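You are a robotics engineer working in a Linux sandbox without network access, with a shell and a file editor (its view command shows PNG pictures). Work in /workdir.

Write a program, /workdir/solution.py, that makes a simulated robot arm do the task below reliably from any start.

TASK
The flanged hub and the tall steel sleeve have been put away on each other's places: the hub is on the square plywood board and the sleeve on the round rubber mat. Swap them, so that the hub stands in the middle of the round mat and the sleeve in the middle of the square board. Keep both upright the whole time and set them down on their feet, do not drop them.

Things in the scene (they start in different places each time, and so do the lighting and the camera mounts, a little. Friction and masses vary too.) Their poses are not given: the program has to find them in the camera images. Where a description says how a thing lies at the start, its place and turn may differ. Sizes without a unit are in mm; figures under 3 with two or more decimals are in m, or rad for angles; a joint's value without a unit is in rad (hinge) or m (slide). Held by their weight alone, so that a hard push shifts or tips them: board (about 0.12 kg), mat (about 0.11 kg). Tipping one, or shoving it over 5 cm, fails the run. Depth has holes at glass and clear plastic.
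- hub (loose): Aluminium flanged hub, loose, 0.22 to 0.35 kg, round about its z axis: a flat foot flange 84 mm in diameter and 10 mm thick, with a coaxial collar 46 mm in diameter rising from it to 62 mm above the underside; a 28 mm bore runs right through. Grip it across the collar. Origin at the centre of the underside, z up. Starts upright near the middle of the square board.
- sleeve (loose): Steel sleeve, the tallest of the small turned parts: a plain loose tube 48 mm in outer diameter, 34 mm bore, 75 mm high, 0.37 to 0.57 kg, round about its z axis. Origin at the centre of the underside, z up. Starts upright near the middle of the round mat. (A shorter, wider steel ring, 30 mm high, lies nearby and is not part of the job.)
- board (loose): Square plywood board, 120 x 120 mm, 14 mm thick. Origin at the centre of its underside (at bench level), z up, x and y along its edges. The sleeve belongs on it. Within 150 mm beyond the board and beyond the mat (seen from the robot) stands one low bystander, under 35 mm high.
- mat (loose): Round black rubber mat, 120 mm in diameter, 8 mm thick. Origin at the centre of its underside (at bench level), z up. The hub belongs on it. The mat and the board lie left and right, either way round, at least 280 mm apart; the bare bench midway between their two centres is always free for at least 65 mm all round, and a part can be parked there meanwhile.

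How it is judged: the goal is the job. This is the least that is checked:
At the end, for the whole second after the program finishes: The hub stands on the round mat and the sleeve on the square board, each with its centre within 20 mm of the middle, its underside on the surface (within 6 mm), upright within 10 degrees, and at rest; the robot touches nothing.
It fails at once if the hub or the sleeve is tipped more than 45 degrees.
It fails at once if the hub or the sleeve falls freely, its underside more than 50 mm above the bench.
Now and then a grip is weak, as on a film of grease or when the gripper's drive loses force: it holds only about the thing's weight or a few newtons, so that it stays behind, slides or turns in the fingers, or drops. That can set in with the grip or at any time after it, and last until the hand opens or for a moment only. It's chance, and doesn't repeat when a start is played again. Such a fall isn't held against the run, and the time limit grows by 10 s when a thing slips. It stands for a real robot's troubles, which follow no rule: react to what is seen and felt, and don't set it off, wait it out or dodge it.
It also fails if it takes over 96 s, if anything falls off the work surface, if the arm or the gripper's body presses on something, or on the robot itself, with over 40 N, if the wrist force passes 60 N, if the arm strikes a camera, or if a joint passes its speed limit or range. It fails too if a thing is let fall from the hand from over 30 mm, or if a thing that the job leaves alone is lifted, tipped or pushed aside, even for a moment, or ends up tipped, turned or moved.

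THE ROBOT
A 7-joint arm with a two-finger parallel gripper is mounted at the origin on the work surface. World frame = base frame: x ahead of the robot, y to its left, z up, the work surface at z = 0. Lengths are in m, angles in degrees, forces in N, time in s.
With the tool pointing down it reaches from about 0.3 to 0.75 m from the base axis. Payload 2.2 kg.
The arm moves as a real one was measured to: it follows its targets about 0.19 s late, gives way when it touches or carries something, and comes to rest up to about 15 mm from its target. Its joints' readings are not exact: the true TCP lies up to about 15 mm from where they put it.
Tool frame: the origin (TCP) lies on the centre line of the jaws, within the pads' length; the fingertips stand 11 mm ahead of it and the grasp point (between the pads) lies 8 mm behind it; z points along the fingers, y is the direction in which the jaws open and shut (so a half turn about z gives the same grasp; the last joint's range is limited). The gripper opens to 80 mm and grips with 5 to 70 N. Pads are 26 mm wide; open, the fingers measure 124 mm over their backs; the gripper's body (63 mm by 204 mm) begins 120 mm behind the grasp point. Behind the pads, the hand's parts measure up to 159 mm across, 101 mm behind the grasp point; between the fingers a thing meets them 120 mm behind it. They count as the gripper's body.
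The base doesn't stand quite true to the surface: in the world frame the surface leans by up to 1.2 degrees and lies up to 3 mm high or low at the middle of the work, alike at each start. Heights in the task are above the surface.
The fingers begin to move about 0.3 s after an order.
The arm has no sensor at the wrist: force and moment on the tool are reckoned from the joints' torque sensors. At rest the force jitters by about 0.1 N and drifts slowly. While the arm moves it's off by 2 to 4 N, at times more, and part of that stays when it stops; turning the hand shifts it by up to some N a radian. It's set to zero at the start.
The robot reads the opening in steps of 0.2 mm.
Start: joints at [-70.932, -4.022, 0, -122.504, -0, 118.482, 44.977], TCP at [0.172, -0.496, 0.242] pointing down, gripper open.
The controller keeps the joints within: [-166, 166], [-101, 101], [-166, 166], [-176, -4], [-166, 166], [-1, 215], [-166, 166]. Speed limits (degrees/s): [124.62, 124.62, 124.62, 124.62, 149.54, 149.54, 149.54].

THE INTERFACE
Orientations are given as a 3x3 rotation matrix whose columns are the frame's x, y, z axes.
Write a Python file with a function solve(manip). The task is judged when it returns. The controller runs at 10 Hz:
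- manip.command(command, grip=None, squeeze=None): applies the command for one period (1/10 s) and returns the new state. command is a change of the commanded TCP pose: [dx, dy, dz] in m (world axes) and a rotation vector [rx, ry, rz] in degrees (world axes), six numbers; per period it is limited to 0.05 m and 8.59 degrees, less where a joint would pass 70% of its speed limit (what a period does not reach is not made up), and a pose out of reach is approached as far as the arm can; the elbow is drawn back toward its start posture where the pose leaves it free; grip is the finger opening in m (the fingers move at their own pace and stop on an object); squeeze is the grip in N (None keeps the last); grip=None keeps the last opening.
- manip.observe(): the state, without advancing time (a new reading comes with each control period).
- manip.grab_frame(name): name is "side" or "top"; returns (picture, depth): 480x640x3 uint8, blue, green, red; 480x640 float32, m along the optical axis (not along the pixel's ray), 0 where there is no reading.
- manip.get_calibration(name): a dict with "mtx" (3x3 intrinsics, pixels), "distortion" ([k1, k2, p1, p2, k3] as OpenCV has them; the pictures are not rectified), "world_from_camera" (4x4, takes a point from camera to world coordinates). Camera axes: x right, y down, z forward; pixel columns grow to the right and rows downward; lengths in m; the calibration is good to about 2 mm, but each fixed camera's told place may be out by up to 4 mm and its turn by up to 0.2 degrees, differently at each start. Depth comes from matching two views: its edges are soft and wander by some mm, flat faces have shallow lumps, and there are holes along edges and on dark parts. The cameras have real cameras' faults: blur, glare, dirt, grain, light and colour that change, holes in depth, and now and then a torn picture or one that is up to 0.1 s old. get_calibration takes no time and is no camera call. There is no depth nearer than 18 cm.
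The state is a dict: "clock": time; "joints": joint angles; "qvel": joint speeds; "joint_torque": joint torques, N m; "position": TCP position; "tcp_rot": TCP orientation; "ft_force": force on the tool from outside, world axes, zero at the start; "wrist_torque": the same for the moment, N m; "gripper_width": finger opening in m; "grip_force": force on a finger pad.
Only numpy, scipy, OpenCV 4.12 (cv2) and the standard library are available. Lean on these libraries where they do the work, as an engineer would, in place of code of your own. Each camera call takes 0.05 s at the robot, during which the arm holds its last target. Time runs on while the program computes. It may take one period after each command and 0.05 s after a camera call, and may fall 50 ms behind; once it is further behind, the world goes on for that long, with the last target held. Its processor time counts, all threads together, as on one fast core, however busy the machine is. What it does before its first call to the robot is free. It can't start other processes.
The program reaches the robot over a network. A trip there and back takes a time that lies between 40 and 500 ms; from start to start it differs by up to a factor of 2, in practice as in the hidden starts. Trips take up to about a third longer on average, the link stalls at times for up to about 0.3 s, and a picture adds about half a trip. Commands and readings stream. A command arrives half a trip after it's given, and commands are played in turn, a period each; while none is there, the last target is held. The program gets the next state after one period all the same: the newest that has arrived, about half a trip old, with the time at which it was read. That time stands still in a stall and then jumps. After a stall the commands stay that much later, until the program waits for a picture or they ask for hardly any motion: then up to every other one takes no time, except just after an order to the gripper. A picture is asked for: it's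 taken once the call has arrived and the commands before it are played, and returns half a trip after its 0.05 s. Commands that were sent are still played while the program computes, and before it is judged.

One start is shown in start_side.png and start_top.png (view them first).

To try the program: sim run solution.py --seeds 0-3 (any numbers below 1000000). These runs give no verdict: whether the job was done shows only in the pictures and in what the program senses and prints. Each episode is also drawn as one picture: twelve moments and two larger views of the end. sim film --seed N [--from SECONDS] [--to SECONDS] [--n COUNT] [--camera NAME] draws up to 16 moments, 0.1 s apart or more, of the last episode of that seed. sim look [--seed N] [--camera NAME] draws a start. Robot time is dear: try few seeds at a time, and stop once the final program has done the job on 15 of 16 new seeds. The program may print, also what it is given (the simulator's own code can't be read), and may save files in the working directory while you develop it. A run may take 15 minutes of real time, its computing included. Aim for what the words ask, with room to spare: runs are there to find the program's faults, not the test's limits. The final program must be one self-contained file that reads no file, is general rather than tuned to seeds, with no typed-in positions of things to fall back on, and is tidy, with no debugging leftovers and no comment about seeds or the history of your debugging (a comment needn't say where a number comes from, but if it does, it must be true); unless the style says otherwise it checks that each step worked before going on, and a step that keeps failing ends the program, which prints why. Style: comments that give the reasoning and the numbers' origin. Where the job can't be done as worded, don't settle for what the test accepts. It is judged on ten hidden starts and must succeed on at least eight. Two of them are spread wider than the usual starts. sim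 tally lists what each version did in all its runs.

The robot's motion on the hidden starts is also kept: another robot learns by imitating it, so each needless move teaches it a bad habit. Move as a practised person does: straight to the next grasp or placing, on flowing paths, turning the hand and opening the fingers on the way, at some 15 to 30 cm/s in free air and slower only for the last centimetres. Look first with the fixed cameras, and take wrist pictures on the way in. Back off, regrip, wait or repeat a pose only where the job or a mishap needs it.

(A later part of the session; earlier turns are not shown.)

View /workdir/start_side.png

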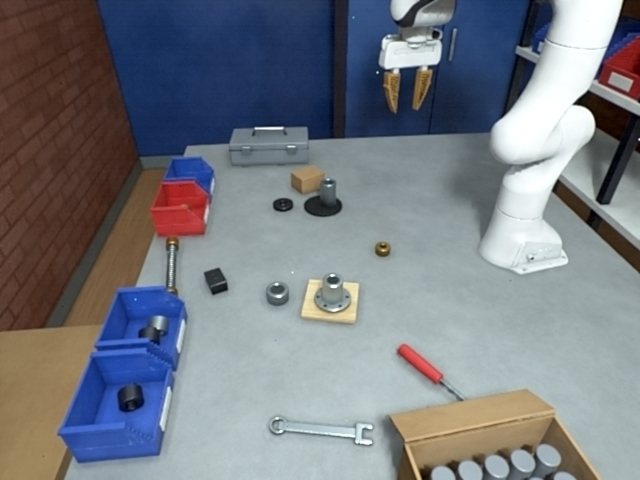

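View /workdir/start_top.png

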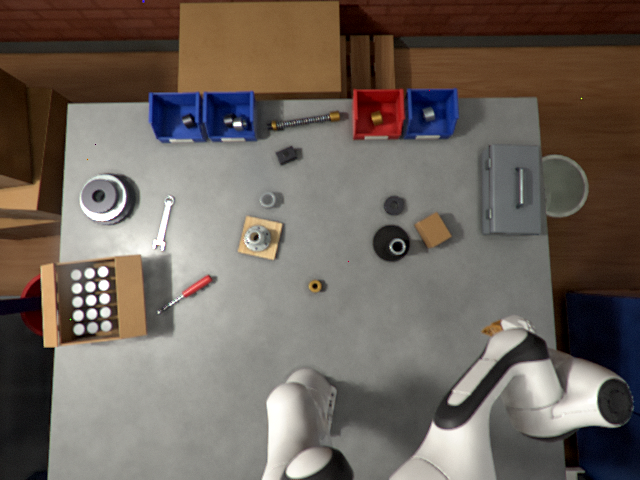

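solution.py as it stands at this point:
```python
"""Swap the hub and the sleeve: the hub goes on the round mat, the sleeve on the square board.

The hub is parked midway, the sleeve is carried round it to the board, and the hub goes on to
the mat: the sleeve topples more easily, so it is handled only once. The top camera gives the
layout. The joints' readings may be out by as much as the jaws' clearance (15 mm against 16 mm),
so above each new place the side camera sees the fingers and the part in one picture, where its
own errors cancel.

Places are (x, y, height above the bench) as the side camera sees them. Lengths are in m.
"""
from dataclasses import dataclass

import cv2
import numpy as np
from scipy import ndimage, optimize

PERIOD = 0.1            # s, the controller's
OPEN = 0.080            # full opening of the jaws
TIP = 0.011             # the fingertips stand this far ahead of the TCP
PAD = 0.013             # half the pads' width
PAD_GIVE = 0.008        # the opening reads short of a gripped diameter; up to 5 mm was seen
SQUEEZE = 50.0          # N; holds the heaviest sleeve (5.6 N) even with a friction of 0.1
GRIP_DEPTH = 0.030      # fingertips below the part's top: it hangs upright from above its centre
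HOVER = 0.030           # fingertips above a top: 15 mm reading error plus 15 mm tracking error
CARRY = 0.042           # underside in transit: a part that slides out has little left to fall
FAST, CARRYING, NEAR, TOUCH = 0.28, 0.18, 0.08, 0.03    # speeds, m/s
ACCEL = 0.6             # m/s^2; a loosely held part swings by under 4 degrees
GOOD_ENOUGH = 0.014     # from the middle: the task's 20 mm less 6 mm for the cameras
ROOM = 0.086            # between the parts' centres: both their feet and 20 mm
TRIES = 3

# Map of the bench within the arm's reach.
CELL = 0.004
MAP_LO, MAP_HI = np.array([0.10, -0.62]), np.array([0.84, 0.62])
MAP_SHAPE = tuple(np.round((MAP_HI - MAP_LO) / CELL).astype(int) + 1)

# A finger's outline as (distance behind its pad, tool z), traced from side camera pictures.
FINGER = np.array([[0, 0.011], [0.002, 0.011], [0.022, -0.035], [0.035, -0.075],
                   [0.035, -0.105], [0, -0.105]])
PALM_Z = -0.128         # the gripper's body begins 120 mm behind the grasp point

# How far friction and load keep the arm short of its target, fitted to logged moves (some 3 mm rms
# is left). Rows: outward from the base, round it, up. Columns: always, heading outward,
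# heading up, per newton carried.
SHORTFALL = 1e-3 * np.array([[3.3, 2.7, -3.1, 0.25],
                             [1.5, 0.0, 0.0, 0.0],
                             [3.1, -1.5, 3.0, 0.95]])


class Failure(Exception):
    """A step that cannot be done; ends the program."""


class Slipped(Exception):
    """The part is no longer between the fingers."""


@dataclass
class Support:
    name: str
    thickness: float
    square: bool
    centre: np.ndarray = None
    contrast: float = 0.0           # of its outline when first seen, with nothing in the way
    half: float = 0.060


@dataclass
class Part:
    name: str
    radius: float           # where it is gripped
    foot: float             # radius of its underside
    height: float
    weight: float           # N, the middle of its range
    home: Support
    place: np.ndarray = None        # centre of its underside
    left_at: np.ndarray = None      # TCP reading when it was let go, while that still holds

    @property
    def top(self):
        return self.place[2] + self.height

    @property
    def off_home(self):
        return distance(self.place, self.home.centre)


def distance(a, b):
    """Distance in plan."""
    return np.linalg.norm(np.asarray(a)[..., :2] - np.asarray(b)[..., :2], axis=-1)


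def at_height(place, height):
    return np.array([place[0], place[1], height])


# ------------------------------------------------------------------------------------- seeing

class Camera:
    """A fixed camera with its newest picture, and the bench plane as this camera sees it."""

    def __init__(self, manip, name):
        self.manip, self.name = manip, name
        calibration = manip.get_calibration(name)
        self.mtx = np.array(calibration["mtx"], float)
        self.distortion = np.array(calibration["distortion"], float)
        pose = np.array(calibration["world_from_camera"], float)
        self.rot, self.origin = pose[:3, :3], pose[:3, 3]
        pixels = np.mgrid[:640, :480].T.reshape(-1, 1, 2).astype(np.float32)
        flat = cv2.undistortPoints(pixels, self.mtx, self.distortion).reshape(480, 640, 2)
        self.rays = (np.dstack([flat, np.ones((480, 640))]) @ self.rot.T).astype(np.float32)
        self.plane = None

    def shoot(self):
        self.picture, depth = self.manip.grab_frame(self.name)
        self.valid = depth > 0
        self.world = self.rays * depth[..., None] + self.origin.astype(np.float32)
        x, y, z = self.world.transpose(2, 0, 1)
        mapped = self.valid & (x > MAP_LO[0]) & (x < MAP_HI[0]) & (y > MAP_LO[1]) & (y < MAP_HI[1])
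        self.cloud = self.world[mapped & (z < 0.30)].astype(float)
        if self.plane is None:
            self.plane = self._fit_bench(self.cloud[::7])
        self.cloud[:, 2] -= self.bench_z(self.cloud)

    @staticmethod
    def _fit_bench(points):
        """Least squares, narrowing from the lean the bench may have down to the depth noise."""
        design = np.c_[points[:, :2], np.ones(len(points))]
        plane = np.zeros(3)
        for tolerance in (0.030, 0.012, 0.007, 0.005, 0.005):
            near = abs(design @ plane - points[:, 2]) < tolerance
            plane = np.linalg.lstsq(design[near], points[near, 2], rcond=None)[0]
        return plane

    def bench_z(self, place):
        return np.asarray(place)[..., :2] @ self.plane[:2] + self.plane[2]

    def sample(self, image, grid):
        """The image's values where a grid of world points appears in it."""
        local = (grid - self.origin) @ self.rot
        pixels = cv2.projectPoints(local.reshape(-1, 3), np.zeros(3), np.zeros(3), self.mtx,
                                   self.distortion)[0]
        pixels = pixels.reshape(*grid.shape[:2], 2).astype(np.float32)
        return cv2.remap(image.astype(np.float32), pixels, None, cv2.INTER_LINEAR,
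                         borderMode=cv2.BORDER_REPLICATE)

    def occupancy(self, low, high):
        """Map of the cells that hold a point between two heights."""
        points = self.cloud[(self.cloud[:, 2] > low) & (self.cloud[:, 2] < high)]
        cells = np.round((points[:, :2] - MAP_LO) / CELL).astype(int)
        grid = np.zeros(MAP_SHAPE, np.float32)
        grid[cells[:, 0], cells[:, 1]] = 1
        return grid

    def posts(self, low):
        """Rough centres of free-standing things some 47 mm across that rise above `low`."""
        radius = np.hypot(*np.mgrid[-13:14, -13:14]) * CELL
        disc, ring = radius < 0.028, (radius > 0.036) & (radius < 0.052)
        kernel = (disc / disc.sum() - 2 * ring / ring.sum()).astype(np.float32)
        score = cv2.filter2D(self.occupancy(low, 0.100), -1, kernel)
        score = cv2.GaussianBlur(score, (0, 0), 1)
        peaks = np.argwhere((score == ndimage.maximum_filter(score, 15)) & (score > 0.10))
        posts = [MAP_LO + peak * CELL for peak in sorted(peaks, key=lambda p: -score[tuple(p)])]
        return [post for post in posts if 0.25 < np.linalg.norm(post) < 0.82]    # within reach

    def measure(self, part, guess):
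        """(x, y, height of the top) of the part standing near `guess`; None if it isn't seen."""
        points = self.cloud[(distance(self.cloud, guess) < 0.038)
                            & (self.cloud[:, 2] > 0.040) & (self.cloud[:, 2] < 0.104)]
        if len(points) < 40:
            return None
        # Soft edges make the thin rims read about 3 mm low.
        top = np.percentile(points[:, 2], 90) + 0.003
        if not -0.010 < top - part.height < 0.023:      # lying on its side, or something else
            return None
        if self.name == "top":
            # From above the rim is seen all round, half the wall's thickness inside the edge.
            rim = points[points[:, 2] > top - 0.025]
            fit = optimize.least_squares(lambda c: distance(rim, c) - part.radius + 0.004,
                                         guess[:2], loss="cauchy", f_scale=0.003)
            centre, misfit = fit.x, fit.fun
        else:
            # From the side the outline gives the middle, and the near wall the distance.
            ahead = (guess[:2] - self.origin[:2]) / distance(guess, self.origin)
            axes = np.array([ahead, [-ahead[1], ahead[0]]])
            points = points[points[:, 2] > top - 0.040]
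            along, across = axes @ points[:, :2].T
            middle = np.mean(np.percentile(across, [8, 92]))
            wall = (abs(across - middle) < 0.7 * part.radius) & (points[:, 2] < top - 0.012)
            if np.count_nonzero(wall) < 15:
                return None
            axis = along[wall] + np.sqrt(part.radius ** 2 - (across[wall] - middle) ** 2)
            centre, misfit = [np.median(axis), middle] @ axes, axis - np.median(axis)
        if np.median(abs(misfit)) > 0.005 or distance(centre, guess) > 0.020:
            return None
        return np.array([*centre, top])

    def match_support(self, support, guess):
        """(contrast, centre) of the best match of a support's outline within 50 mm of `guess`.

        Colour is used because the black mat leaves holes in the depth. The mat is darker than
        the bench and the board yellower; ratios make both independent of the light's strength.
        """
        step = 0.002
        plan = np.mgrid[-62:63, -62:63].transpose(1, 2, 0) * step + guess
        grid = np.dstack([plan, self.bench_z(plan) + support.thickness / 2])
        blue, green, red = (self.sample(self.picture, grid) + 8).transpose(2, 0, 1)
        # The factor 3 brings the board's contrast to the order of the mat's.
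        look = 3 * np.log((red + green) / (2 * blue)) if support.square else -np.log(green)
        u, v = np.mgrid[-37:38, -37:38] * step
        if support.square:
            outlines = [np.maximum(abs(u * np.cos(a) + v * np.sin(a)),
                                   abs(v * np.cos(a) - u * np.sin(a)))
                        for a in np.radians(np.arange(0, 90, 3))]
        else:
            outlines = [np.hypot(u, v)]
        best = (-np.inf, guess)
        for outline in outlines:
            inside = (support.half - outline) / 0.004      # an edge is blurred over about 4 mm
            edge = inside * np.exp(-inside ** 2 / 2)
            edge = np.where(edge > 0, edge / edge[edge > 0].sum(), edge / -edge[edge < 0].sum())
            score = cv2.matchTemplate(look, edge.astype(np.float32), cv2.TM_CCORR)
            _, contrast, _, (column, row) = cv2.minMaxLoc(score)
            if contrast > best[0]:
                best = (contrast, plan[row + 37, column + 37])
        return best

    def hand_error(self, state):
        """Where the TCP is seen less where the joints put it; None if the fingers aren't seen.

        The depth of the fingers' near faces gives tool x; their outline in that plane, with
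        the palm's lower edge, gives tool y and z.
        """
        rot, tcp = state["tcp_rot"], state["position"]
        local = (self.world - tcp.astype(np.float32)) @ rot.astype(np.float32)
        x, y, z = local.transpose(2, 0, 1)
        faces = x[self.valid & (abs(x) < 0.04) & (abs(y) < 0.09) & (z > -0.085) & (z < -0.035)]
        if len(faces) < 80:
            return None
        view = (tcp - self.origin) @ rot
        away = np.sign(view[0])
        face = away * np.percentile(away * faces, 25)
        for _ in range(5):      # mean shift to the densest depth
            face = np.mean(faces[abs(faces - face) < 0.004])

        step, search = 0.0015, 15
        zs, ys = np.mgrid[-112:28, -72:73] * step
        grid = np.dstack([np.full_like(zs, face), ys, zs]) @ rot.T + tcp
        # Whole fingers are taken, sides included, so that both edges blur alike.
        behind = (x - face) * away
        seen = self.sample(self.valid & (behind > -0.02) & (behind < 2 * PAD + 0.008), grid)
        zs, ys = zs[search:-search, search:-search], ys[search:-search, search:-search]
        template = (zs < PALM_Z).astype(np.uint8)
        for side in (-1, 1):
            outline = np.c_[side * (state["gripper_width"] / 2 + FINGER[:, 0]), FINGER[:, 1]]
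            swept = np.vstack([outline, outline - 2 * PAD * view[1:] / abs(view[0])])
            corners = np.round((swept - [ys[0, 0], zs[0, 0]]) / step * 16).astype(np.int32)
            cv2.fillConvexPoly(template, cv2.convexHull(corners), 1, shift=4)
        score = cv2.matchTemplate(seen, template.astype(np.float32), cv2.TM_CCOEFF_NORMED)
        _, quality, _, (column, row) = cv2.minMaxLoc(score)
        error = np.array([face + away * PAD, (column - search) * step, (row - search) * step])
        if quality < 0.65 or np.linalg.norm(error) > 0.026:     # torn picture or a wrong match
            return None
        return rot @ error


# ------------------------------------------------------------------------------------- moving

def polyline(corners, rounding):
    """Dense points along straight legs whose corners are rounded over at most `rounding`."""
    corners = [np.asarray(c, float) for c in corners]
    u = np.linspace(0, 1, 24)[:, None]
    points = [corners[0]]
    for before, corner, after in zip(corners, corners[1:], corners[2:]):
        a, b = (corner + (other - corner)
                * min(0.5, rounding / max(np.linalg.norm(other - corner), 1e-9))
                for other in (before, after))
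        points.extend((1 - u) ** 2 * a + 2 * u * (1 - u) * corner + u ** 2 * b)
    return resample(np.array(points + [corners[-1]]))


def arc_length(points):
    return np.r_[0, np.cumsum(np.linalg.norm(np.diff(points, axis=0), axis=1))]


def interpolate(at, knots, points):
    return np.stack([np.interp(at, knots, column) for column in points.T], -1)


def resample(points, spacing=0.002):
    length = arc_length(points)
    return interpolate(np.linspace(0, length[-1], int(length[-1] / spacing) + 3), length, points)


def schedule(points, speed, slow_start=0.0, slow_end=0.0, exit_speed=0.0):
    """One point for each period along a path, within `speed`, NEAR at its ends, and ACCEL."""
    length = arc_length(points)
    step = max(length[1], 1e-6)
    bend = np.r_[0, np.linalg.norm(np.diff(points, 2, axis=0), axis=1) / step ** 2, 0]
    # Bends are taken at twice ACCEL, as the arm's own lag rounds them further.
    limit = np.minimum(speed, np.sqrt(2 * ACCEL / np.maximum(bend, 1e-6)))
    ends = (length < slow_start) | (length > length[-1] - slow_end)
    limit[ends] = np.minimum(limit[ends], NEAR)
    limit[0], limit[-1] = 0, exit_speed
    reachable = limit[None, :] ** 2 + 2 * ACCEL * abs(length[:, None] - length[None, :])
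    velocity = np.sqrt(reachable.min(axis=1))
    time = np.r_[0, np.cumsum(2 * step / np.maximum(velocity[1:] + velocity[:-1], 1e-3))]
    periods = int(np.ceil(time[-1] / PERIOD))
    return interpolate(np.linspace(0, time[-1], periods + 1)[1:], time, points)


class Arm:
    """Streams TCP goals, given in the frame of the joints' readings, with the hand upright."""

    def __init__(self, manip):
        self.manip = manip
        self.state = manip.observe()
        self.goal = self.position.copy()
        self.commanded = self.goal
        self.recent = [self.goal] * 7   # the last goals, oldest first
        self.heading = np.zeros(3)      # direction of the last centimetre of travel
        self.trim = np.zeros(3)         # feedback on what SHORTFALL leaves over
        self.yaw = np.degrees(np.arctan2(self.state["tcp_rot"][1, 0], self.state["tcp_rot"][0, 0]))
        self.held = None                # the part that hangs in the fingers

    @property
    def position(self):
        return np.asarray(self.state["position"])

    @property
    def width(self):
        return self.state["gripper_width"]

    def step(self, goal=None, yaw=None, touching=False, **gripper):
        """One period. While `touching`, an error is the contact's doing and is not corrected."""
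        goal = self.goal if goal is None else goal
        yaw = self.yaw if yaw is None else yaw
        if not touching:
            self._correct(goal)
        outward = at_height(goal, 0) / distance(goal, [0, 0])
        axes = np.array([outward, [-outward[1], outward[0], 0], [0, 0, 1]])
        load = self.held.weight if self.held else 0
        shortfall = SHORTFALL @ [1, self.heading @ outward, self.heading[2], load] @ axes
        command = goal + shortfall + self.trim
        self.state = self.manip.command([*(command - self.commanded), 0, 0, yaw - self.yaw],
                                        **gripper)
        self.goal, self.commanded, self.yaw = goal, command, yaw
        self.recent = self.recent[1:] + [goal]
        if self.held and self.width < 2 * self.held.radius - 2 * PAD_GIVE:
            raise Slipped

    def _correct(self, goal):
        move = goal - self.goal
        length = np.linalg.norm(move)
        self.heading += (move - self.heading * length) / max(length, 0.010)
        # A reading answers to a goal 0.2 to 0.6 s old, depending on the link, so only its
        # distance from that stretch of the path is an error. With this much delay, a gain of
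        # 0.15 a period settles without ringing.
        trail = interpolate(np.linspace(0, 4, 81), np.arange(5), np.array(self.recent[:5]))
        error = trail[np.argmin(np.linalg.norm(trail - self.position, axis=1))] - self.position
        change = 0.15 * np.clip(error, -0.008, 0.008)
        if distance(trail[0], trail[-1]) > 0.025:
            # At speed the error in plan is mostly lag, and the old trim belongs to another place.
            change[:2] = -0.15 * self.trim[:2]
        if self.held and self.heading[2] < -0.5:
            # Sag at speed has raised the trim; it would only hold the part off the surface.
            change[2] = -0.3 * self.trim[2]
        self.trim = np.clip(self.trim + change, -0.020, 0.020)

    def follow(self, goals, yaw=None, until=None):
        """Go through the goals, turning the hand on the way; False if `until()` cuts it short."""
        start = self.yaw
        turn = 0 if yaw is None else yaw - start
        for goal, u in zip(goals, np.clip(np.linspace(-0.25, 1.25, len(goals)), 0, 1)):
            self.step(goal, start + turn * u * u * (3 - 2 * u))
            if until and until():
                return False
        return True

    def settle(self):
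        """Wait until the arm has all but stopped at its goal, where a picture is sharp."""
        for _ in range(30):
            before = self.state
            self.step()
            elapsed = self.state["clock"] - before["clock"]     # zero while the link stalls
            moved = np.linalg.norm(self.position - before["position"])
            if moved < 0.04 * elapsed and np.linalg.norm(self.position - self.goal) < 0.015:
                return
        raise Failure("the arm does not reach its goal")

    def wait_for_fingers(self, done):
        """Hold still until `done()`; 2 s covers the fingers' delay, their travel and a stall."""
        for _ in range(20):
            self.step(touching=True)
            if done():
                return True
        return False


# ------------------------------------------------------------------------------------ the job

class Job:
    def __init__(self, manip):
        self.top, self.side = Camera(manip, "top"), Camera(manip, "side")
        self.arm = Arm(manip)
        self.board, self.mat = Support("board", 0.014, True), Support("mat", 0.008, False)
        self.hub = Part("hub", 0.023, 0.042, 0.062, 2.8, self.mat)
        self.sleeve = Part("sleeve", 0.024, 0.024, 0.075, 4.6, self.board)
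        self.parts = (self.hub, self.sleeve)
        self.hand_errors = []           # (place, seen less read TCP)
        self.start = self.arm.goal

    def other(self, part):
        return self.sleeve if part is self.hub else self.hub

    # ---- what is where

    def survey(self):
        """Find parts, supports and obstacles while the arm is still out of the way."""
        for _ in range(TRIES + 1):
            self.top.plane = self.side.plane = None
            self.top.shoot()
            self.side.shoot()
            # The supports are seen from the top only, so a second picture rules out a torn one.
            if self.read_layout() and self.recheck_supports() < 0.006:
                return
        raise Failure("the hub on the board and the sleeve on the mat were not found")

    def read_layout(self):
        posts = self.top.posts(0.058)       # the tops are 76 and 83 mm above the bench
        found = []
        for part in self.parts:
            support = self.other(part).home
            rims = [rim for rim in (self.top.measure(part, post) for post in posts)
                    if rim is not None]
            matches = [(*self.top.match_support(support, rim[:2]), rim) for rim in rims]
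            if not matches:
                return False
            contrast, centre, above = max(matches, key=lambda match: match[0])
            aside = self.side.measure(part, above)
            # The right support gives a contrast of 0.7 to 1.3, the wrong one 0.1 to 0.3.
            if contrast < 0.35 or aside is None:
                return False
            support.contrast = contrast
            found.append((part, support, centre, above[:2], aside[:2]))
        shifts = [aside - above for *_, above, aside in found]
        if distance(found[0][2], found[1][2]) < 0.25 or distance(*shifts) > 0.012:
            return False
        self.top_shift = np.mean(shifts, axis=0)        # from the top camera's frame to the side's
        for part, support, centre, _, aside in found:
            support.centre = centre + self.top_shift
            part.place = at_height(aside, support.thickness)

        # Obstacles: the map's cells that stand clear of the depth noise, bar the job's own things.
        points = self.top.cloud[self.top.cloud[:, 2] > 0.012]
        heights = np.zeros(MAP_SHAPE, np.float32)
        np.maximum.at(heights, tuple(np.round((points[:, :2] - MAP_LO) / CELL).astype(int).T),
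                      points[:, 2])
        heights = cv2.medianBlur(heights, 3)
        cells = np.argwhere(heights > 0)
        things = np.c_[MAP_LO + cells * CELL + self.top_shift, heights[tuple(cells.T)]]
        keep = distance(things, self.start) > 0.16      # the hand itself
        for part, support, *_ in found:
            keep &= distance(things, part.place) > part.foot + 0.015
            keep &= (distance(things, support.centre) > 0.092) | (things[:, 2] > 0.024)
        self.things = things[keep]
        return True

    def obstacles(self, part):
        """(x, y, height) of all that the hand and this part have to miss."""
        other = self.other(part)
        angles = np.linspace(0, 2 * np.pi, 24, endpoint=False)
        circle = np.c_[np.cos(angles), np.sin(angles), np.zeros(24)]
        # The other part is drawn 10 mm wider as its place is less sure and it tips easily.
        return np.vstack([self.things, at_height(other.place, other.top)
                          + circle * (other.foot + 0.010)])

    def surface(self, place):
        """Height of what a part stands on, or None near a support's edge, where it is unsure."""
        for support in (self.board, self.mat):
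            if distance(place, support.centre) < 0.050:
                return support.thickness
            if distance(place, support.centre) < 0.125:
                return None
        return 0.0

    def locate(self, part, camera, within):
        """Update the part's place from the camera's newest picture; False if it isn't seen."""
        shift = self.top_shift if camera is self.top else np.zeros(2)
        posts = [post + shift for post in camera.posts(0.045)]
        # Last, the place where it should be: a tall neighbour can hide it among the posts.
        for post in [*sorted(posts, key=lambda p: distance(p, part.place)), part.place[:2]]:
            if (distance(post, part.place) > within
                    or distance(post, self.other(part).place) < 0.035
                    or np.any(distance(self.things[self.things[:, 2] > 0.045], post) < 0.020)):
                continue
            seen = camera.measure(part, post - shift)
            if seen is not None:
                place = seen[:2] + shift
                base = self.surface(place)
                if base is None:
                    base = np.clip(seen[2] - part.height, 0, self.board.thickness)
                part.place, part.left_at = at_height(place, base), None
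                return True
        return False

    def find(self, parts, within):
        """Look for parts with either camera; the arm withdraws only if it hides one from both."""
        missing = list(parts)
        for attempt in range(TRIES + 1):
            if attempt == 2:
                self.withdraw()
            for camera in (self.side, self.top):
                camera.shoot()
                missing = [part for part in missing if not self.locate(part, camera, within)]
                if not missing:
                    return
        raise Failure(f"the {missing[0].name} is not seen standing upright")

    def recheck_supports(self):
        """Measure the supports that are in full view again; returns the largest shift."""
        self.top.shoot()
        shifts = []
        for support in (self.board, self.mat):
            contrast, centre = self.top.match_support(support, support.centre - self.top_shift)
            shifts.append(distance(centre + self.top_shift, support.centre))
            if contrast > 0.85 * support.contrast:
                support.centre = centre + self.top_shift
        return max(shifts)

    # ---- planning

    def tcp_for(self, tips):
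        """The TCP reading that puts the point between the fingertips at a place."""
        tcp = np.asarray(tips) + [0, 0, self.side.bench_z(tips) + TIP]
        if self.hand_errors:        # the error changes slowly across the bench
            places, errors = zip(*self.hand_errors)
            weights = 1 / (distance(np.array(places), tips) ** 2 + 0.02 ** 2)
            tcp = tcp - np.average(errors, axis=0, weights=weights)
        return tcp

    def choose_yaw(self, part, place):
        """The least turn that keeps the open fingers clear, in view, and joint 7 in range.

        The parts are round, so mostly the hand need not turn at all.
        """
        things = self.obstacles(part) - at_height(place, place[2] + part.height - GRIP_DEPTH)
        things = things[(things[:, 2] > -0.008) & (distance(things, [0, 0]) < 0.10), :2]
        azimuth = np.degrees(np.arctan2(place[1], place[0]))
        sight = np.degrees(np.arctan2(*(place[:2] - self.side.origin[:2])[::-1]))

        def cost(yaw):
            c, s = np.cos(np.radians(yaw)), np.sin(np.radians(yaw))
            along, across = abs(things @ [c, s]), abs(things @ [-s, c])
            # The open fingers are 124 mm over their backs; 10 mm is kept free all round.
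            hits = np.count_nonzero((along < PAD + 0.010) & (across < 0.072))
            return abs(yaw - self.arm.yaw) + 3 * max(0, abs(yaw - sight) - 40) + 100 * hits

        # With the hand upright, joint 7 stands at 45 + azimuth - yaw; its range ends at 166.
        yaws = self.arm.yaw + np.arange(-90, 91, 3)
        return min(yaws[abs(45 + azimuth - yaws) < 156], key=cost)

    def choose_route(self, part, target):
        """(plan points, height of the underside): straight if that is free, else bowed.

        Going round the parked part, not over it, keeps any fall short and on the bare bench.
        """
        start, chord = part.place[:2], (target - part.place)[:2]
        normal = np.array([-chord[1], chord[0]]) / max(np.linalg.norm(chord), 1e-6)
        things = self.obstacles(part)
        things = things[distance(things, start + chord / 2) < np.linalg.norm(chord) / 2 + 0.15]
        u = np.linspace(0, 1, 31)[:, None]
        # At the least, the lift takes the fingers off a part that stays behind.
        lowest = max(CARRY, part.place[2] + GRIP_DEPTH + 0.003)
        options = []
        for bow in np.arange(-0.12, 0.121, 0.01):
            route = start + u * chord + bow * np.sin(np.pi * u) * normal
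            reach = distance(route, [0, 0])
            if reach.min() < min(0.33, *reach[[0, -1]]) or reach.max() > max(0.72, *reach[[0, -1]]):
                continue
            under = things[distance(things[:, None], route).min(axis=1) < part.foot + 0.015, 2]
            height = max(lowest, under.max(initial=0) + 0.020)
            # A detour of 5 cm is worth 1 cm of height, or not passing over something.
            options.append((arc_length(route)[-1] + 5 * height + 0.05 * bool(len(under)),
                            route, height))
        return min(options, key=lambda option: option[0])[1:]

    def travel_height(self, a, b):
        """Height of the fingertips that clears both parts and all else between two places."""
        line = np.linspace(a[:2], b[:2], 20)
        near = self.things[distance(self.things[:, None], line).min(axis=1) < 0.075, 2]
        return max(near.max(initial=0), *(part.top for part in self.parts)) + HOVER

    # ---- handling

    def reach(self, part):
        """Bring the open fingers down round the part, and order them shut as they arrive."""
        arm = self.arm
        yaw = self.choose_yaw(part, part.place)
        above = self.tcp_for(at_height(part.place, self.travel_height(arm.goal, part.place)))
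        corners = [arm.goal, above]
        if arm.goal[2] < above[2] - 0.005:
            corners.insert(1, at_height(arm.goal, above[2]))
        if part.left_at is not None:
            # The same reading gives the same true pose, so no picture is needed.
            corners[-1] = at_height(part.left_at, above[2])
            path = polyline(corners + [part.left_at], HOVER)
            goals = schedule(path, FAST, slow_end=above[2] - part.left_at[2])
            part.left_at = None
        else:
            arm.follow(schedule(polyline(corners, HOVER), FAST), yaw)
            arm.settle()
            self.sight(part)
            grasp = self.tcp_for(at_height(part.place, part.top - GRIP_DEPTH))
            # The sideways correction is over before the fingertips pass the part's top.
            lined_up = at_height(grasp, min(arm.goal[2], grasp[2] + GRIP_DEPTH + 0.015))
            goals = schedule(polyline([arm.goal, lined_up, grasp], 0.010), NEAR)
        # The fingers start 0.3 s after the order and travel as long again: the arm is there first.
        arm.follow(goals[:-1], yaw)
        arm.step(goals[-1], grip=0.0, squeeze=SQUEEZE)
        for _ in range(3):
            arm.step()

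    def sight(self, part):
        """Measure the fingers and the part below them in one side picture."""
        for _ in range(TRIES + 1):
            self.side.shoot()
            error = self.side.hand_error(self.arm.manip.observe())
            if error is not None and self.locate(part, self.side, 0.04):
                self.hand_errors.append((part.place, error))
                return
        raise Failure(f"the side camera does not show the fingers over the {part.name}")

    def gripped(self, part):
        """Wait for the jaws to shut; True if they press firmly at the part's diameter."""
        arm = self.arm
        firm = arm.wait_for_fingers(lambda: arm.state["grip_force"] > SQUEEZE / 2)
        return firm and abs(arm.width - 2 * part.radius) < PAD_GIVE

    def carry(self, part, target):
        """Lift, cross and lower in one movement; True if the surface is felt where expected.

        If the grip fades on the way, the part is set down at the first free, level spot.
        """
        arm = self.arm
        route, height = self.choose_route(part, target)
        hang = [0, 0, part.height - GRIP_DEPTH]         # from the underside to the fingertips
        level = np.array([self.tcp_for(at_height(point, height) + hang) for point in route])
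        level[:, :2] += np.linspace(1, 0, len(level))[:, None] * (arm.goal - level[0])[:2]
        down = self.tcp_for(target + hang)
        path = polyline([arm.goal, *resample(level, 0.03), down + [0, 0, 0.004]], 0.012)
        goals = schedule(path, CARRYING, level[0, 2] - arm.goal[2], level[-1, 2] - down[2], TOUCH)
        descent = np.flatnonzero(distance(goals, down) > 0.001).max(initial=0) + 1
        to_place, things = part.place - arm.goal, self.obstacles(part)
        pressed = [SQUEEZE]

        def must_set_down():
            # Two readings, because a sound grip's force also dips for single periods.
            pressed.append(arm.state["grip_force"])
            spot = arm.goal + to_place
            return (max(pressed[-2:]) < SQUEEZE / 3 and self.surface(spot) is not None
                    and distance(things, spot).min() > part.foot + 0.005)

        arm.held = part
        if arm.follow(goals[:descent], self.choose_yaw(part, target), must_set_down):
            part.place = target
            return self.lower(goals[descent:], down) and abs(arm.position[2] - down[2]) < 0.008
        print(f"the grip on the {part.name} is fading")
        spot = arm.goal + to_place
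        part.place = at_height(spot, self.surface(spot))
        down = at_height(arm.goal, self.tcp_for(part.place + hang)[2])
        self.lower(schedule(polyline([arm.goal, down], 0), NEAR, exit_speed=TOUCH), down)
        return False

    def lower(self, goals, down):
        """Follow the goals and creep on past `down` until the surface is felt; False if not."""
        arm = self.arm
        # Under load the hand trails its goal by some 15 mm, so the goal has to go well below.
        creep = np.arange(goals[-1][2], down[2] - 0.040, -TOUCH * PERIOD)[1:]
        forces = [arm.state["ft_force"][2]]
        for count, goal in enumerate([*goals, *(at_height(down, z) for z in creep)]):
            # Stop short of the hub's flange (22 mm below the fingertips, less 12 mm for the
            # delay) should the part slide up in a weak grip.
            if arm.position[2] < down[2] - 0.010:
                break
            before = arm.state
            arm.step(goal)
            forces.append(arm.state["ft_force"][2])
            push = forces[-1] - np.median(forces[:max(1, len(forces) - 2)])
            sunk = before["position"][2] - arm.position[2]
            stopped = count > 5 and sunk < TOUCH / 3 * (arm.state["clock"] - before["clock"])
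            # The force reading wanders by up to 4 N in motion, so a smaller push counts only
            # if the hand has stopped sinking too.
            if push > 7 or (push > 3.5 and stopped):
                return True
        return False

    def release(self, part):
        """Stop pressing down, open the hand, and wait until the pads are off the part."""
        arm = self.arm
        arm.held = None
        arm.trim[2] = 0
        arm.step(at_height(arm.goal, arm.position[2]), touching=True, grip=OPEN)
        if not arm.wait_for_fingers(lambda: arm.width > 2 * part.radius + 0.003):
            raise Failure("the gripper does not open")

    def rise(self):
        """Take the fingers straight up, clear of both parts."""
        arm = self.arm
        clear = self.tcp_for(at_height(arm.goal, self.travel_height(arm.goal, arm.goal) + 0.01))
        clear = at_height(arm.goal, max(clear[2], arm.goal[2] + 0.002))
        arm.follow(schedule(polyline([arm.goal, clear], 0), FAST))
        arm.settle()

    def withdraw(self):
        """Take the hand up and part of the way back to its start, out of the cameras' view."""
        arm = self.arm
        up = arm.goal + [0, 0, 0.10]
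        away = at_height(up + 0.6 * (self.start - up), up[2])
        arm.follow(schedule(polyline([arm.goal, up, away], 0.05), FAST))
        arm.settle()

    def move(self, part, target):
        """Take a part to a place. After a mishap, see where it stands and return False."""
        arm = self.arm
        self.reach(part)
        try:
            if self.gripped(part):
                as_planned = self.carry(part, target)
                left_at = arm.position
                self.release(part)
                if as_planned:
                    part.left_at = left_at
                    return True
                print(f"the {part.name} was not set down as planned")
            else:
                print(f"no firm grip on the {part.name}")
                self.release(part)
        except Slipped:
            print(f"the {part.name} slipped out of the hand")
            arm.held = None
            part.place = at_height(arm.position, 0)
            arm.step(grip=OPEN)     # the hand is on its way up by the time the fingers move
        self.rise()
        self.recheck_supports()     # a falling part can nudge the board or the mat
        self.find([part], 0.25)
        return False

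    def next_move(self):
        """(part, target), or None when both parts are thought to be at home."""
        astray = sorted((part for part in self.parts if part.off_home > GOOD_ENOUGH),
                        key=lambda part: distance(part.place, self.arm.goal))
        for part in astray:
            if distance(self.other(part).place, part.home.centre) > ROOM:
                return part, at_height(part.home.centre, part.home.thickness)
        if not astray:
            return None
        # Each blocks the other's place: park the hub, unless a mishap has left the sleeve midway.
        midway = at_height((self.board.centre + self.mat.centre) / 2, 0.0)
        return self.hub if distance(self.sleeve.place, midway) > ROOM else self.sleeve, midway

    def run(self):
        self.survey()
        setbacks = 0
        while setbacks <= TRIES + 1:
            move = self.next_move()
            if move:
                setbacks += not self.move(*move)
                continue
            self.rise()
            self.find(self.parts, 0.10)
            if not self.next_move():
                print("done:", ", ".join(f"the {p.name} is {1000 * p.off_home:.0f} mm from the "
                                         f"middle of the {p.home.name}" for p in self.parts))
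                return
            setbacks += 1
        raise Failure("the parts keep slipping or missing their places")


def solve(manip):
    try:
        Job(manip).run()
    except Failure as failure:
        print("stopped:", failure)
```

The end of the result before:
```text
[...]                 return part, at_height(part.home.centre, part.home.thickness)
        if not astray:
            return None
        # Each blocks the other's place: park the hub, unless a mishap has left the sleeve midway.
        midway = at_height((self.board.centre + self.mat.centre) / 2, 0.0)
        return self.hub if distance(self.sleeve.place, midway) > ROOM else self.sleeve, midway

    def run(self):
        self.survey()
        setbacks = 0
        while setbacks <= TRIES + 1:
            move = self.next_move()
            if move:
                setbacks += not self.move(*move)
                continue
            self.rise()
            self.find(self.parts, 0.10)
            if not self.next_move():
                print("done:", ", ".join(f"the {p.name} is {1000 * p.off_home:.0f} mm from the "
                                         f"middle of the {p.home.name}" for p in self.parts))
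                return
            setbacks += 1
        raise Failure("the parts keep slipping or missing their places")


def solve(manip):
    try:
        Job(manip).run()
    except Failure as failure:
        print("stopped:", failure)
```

```bash
cd /workdir; python3 - <<'E'
s=open('solution.py').read()
def rep(a,b):
    global s
    assert s.count(a)==1,a
    s=s.replace(a,b)
i=s.index("    def gripped");j=s.index("    def carry")
s=s[:i]+'''    def gripped(self, part):
        """Wait for the jaws to shut; True if they press firmly at the part's diameter.

        A grip that is in the right place but weak is taken afresh on the spot, once.
        """
        arm = self.arm
        closed = []

        def firm():
            return arm.state["grip_force"] > SQUEEZE / 2

        def shut():
            # A sound grip has its force within 0.2 s of the pads meeting the part.
            if arm.width < 2 * part.radius + 0.002:
                closed.append(arm.state["clock"])
            return firm() or (closed and closed[-1] - closed[0] > 0.35)

        for again in (False, True):
            if again:
                print(f"the grip on the {part.name} is weak")
                self.release(part)
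                arm.step(touching=True, grip=0.0, squeeze=SQUEEZE)
                closed.clear()
            arm.wait_for_fingers(shut)
            if abs(arm.width - 2 * part.radius) > PAD_GIVE:
                return False
            if firm():
                return True
        return False

'''+s[j:]
rep("        return self.hub if distance(self.sleeve.place, midway) > ROOM else self.sleeve, midway","        return (self.hub if distance(self.sleeve.place, midway) > ROOM else self.sleeve), midway")
open('solution.py','w').write(s)
E
sim run solution.py --seeds 100-107
```

```text
seed 100: ran (28.0 s, 0.19 s of it while the program computed)
  peaks (forces smoothed over 0.04 s; joint_speed as a share of its limit): {'wrist_N': 9.14, 'joint_speed': 0.32}
  printed:
    done: the hub is 5 mm from the middle of the mat, the sleeve is 7 mm from the middle of the board
seed 101: ran (27.82 s, 0.12 s of it while the program computed)
  peaks (forces smoothed over 0.04 s; joint_speed as a share of its limit): {'wrist_N': 9.22, 'joint_speed': 0.37}
  printed:
    done: the hub is 7 mm from the middle of the mat, the sleeve is 8 mm from the middle of the board
seed 102: ran (28.42 s, 0.07 s of it while the program computed)
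  peaks (forces smoothed over 0.04 s; joint_speed as a share of its limit): {'wrist_N': 10.95, 'joint_speed': 0.33}
  printed:
    done: the hub is 9 mm from the middle of the mat, the sleeve is 6 mm from the middle of the board
seed 103: ran (29.71 s, 0.23 s of it while the program computed)
  peaks (forces smoothed over 0.04 s; joint_speed as a share of its limit): {'wrist_N': 12.9, 'joint_speed': 0.25}
  printed:
    done: the hub is 8 mm from the middle of the mat, the sleeve is 4 mm from the middle of the board
seed 104: ran (27.77 s, 0.13 s of it while the program computed)
  peaks (forces smoothed over 0.04 s; joint_speed as a share of its limit): {'wrist_N': 10.75, 'joint_speed': 0.34}
  printed:
    done: the hub is 4 mm from the middle of the mat, the sleeve is 5 mm from the middle of the board
seed 105: ran (30.72 s, 0.17 s of it while the program computed)
  peaks (forces smoothed over 0.04 s; joint_speed as a share of its limit): {'wrist_N': 10.17, 'joint_speed': 0.36}
  printed:
    done: the hub is 4 mm from the middle of the mat, the sleeve is 5 mm from the middle of the board
seed 106: ran (40.63 s, 0.2 s of it while the program computed)
  peaks (forces smoothed over 0.04 s; joint_speed as a share of its limit): {'wrist_N': 10.43, 'joint_speed': 0.33}
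  printed:
    the grip on the hub is fading
    the hub was not set down as planned
    the grip on the hub is fading
    the hub was not set down as planned
    done: the hub is 4 mm from the middle of the mat, the sleeve is 2 mm from the middle of the board
seed 107: ran (30.04 s, 0.19 s of it while the program computed)
  peaks (forces smoothed over 0.04 s; joint_speed as a share of its limit): {'wrist_N': 11.47, 'joint_speed': 0.3}
  printed:
    done: the hub is 6 mm from the middle of the mat, the sleeve is 2 mm from the middle of the board
seed 100 drawn, picture: /workdir/pics/film_34_100.png
seed 101 drawn, picture: /workdir/pics/film_34_101.png
seed 102 drawn, picture: /workdir/pics/film_34_102.png
seed 103 drawn, picture: /workdir/pics/film_34_103.png
seed 104 drawn, picture: /workdir/pics/film_34_104.png
seed 105 drawn, picture: /workdir/pics/film_34_105.png
seed 106 drawn, picture: /workdir/pics/film_34_106.png
seed 107 drawn, picture: /workdir/pics/film_34_107.png
8 run
```

View /workdir/pics/film_34_106.png

```bash
cd /workdir; sim run solution.py --seeds 108-115; sim tally
```

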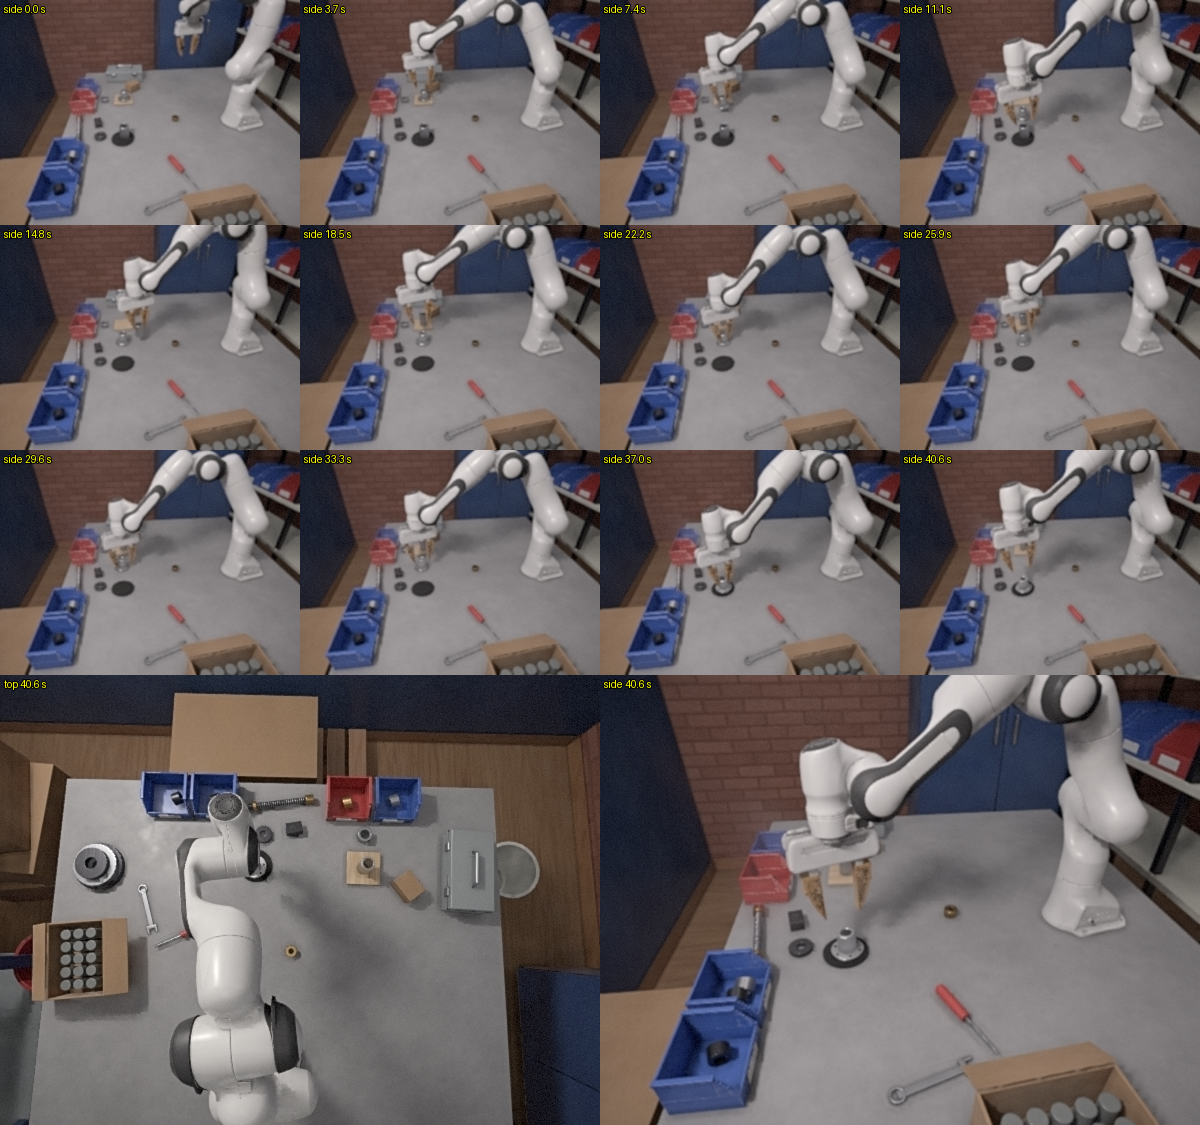

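```text
seed 108: ran (29.51 s, 0.13 s of it while the program computed)
  peaks (forces smoothed over 0.04 s; joint_speed as a share of its limit): {'wrist_N': 9.56, 'joint_speed': 0.29}
  printed:
    done: the hub is 9 mm from the middle of the mat, the sleeve is 7 mm from the middle of the board
seed 109: ran (28.62 s, 0.17 s of it while the program computed)
  peaks (forces smoothed over 0.04 s; joint_speed as a share of its limit): {'wrist_N': 12.42, 'joint_speed': 0.3}
  printed:
    done: the hub is 7 mm from the middle of the mat, the sleeve is 3 mm from the middle of the board
seed 110: ran (27.22 s, 0.13 s of it while the program computed)
  peaks (forces smoothed over 0.04 s; joint_speed as a share of its limit): {'wrist_N': 11.27, 'joint_speed': 0.36}
  printed:
    done: the hub is 6 mm from the middle of the mat, the sleeve is 5 mm from the middle of the board
seed 111: ran (28.58 s, 0.12 s of it while the program computed)
  peaks (forces smoothed over 0.04 s; joint_speed as a share of its limit): {'wrist_N': 8.64, 'joint_speed': 0.33}
  printed:
    done: the hub is 5 mm from the middle of the mat, the sleeve is 2 mm from the middle of the board
seed 112: ran (29.25 s, 0.14 s of it while the program computed)
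  peaks (forces smoothed over 0.04 s; joint_speed as a share of its limit): {'wrist_N': 10.99, 'joint_speed': 0.33}
  printed:
    done: the hub is 5 mm from the middle of the mat, the sleeve is 3 mm from the middle of the board
seed 113: ran (27.0 s, 0.12 s of it while the program computed)
  peaks (forces smoothed over 0.04 s; joint_speed as a share of its limit): {'wrist_N': 9.06, 'joint_speed': 0.33}
  printed:
    done: the hub is 5 mm from the middle of the mat, the sleeve is 4 mm from the middle of the board
seed 114: ran (25.62 s, 0.14 s of it while the program computed)
  peaks (forces smoothed over 0.04 s; joint_speed as a share of its limit): {'wrist_N': 7.93, 'joint_speed': 0.24}
  printed:
    done: the hub is 7 mm from the middle of the mat, the sleeve is 3 mm from the middle of the board
seed 115: ran (34.73 s, 0.16 s of it while the program computed)
  peaks (forces smoothed over 0.04 s; joint_speed as a share of its limit): {'wrist_N': 14.49, 'joint_speed': 0.28}
  printed:
    the grip on the hub is fading
    the hub was not set down as planned
    done: the hub is 8 mm from the middle of the mat, the sleeve is 4 mm from the middle of the board
seed 108 drawn, picture: /workdir/pics/film_42_108.png
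seed 109 drawn, picture: /workdir/pics/film_42_109.png
seed 110 drawn, picture: /workdir/pics/film_42_110.png
seed 111 drawn, picture: /workdir/pics/film_42_111.png
seed 112 drawn, picture: /workdir/pics/film_42_112.png
seed 113 drawn, picture: /workdir/pics/film_42_113.png
seed 114 drawn, picture: /workdir/pics/film_42_114.png
seed 115 drawn, picture: /workdir/pics/film_42_115.png
8 run
version 1, cap.py: 8 runs, on seeds 0-7; peak wrist force 0 N, highest fall 0 mm, largest shift of a thing to be left alone 0 mm
version 2, ex1.py: 3 runs, on seeds 0-2; peak wrist force 2 N, highest fall 0 mm, largest shift of a thing to be left alone 0 mm
version 3, dbg.py: 1 runs, on seeds 0; peak wrist force 10 N, highest fall 42 mm, largest shift of a thing to be left alone 0 mm
version 4, dbg.py: 2 runs, on seeds 0-1; peak wrist force 9 N, highest fall 0 mm, largest shift of a thing to be left alone 0 mm
version 5, dbg2.py: 2 runs, on seeds 2-3; peak wrist force 13 N, highest fall 0 mm, largest shift of a thing to be left alone 0 mm
version 6, dbg.py: 4 runs, on seeds 4-7; peak wrist force 13 N, highest fall 0 mm, largest shift of a thing to be left alone 0 mm
version 7, dbg2.py: 2 runs, on seeds 5-6; peak wrist force 12 N, highest fall 19 mm, largest shift of a thing to be left alone 0 mm
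version 8, dbg.py: 4 runs, on seeds 8-11; peak wrist force 14 N, highest fall 0 mm, largest shift of a thing to be left alone 0 mm
version 9, solution.py as it stands: 16 runs, on seeds 100-115; peak wrist force 14 N, highest fall 0 mm, largest shift of a thing to be left alone 0 mm
```

```bash
cd /workdir; python3 - <<'E'
import cv2,glob,numpy as np
t=[]
for f in sorted(glob.glob('pics/film_34_1*')+glob.glob('pics/film_42_1*')):
    im=cv2.imread(f);a=np.hstack([im[810:970,140:430],im[850:1040,740:940][15:175]]);cv2.putText(a,f[-7:-4],(2,14),0,.5,(0,255,255));t.append(a)
cv2.imwrite('o.png',cv2.resize(np.vstack([np.hstack(t[i:i+2]) for i in range(0,16,2)]),None,fx=1.5,fy=1.5))
E
rm logs/*; cat solution.py tail.py > dbg.py; sim run dbg.py --seeds 106; python3 - <<'E'
import pickle,glob
for f in glob.glob('/workdir/logs/*')+glob.glob('/workdir/logs_old/*'):
    ph='';o=[]
    for e in pickle.load(open(f,'rb'))[0]:
        if e[0]=='>':ph=e[1]
        elif ph in('carry','lower','set_down') and e[3]['grip_force']<45:o.append((round(e[3]['clock'],1),round(e[3]['grip_force'])))
    print(f[9:],o[:12])
E
```

View /workdir/o.png

```text
seed 106: ran (26.67 s, 0.2 s of it while the program computed)
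  peaks (forces smoothed over 0.04 s; joint_speed as a share of its limit): {'wrist_N': 10.06, 'joint_speed': 0.32}
  printed:
    done: the hub is 7 mm from the middle of the mat, the sleeve is 2 mm from the middle of the board
    logs/0_5160.pkl
seed 106 drawn, picture: /workdir/pics/film_43_106.png
1 run
logs/0_5160.pkl []
logs_old/5_11848.pkl [(21.4, 21)]
logs_old/1_7863.pkl []
logs_old/7_11842.pkl []
logs_old/4_9919.pkl [(13.1, 5), (13.2, 5), (13.3, 5), (13.4, 5), (13.5, 5), (13.6, 5), (13.7, 5), (13.8, 5), (13.9, 5), (14.0, 5), (14.1, 5)]
logs_old/0_6600.pkl []
logs_old/8_11845.pkl []
logs_old/3_9918.pkl [(7.1, 5), (7.2, 5), (7.3, 5), (7.4, 5), (7.5, 5), (7.6, 5), (7.7, 5), (7.8, 5), (7.9, 5), (8.0, 5), (8.1, 5), (8.2, 5)]
logs_old/6_11844.pkl []
logs_old/2_7861.pkl [(12.7, 10), (12.8, 8), (12.9, 8), (13.0, 8), (13.1, 8), (13.2, 8), (13.3, 8), (13.4, 0), (13.5, 0), (20.2, 28)]
```

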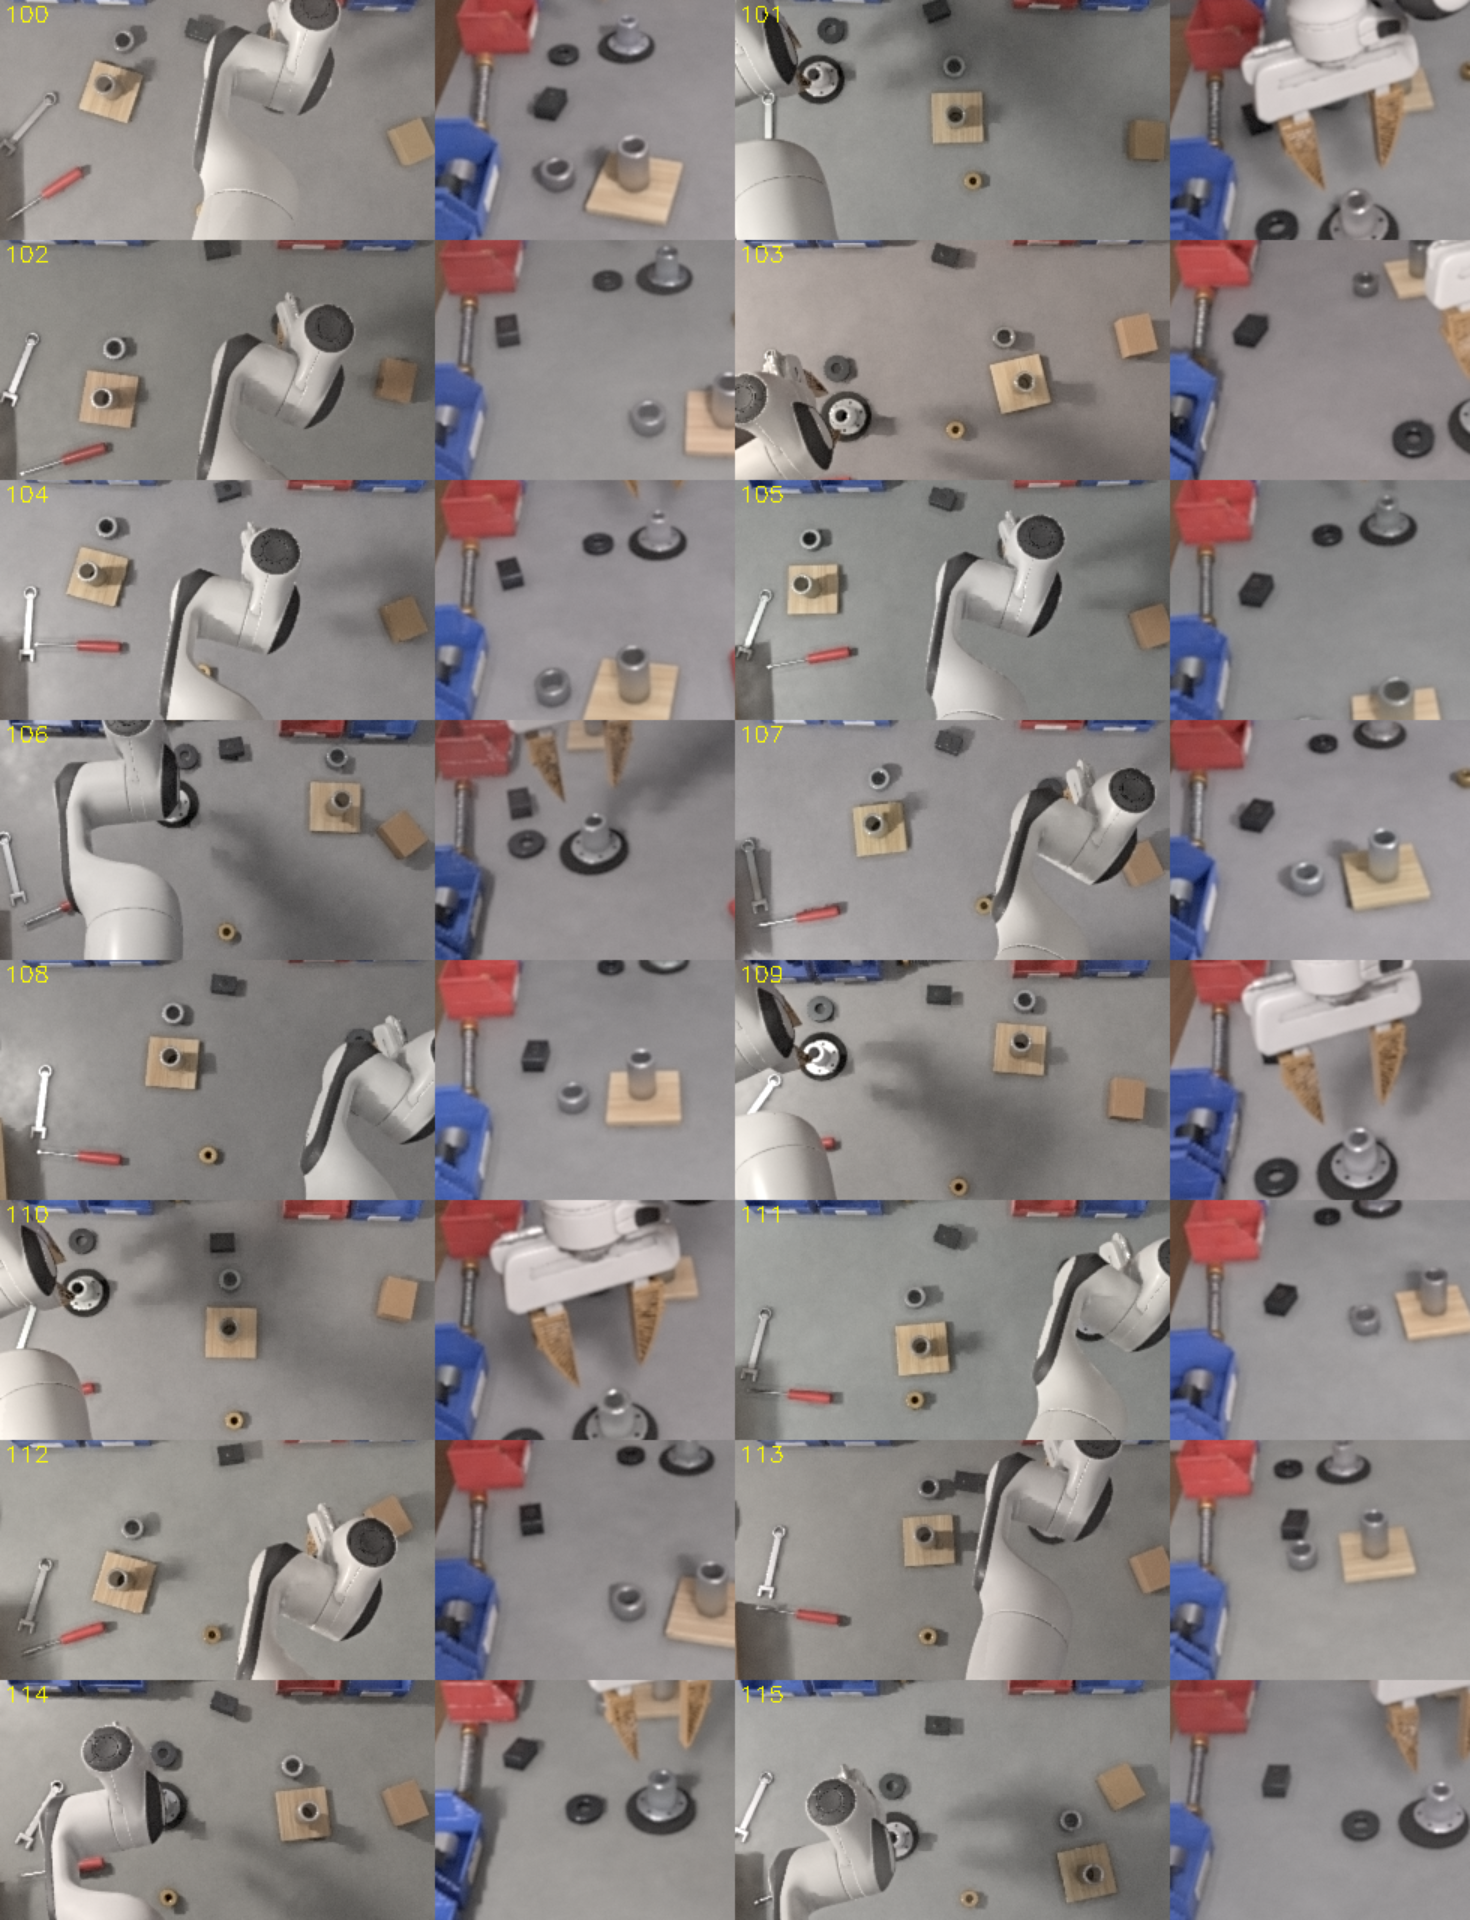

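```bash
cd /workdir; mkdir -p dev; mv cap.py viz.py per.py t[1-4].py ex1.py off*.py tail.py show.py dbg*.py fit*.py inj.py low.py he.py old.py o.png top.png side.png data logs logs_old dev/; rm -rf __pycache__; ls; sim tally | tail -2
```

```text
dev
pics
solution.py
start_side.png
start_top.png
version 9, solution.py as it stands: 16 runs, on seeds 100-115; peak wrist force 14 N, highest fall 0 mm, largest shift of a thing to be left alone 0 mm
version 10, dbg.py: 1 runs, on seeds 106; peak wrist force 10 N, highest fall 0 mm, largest shift of a thing to be left alone 0 mm
```

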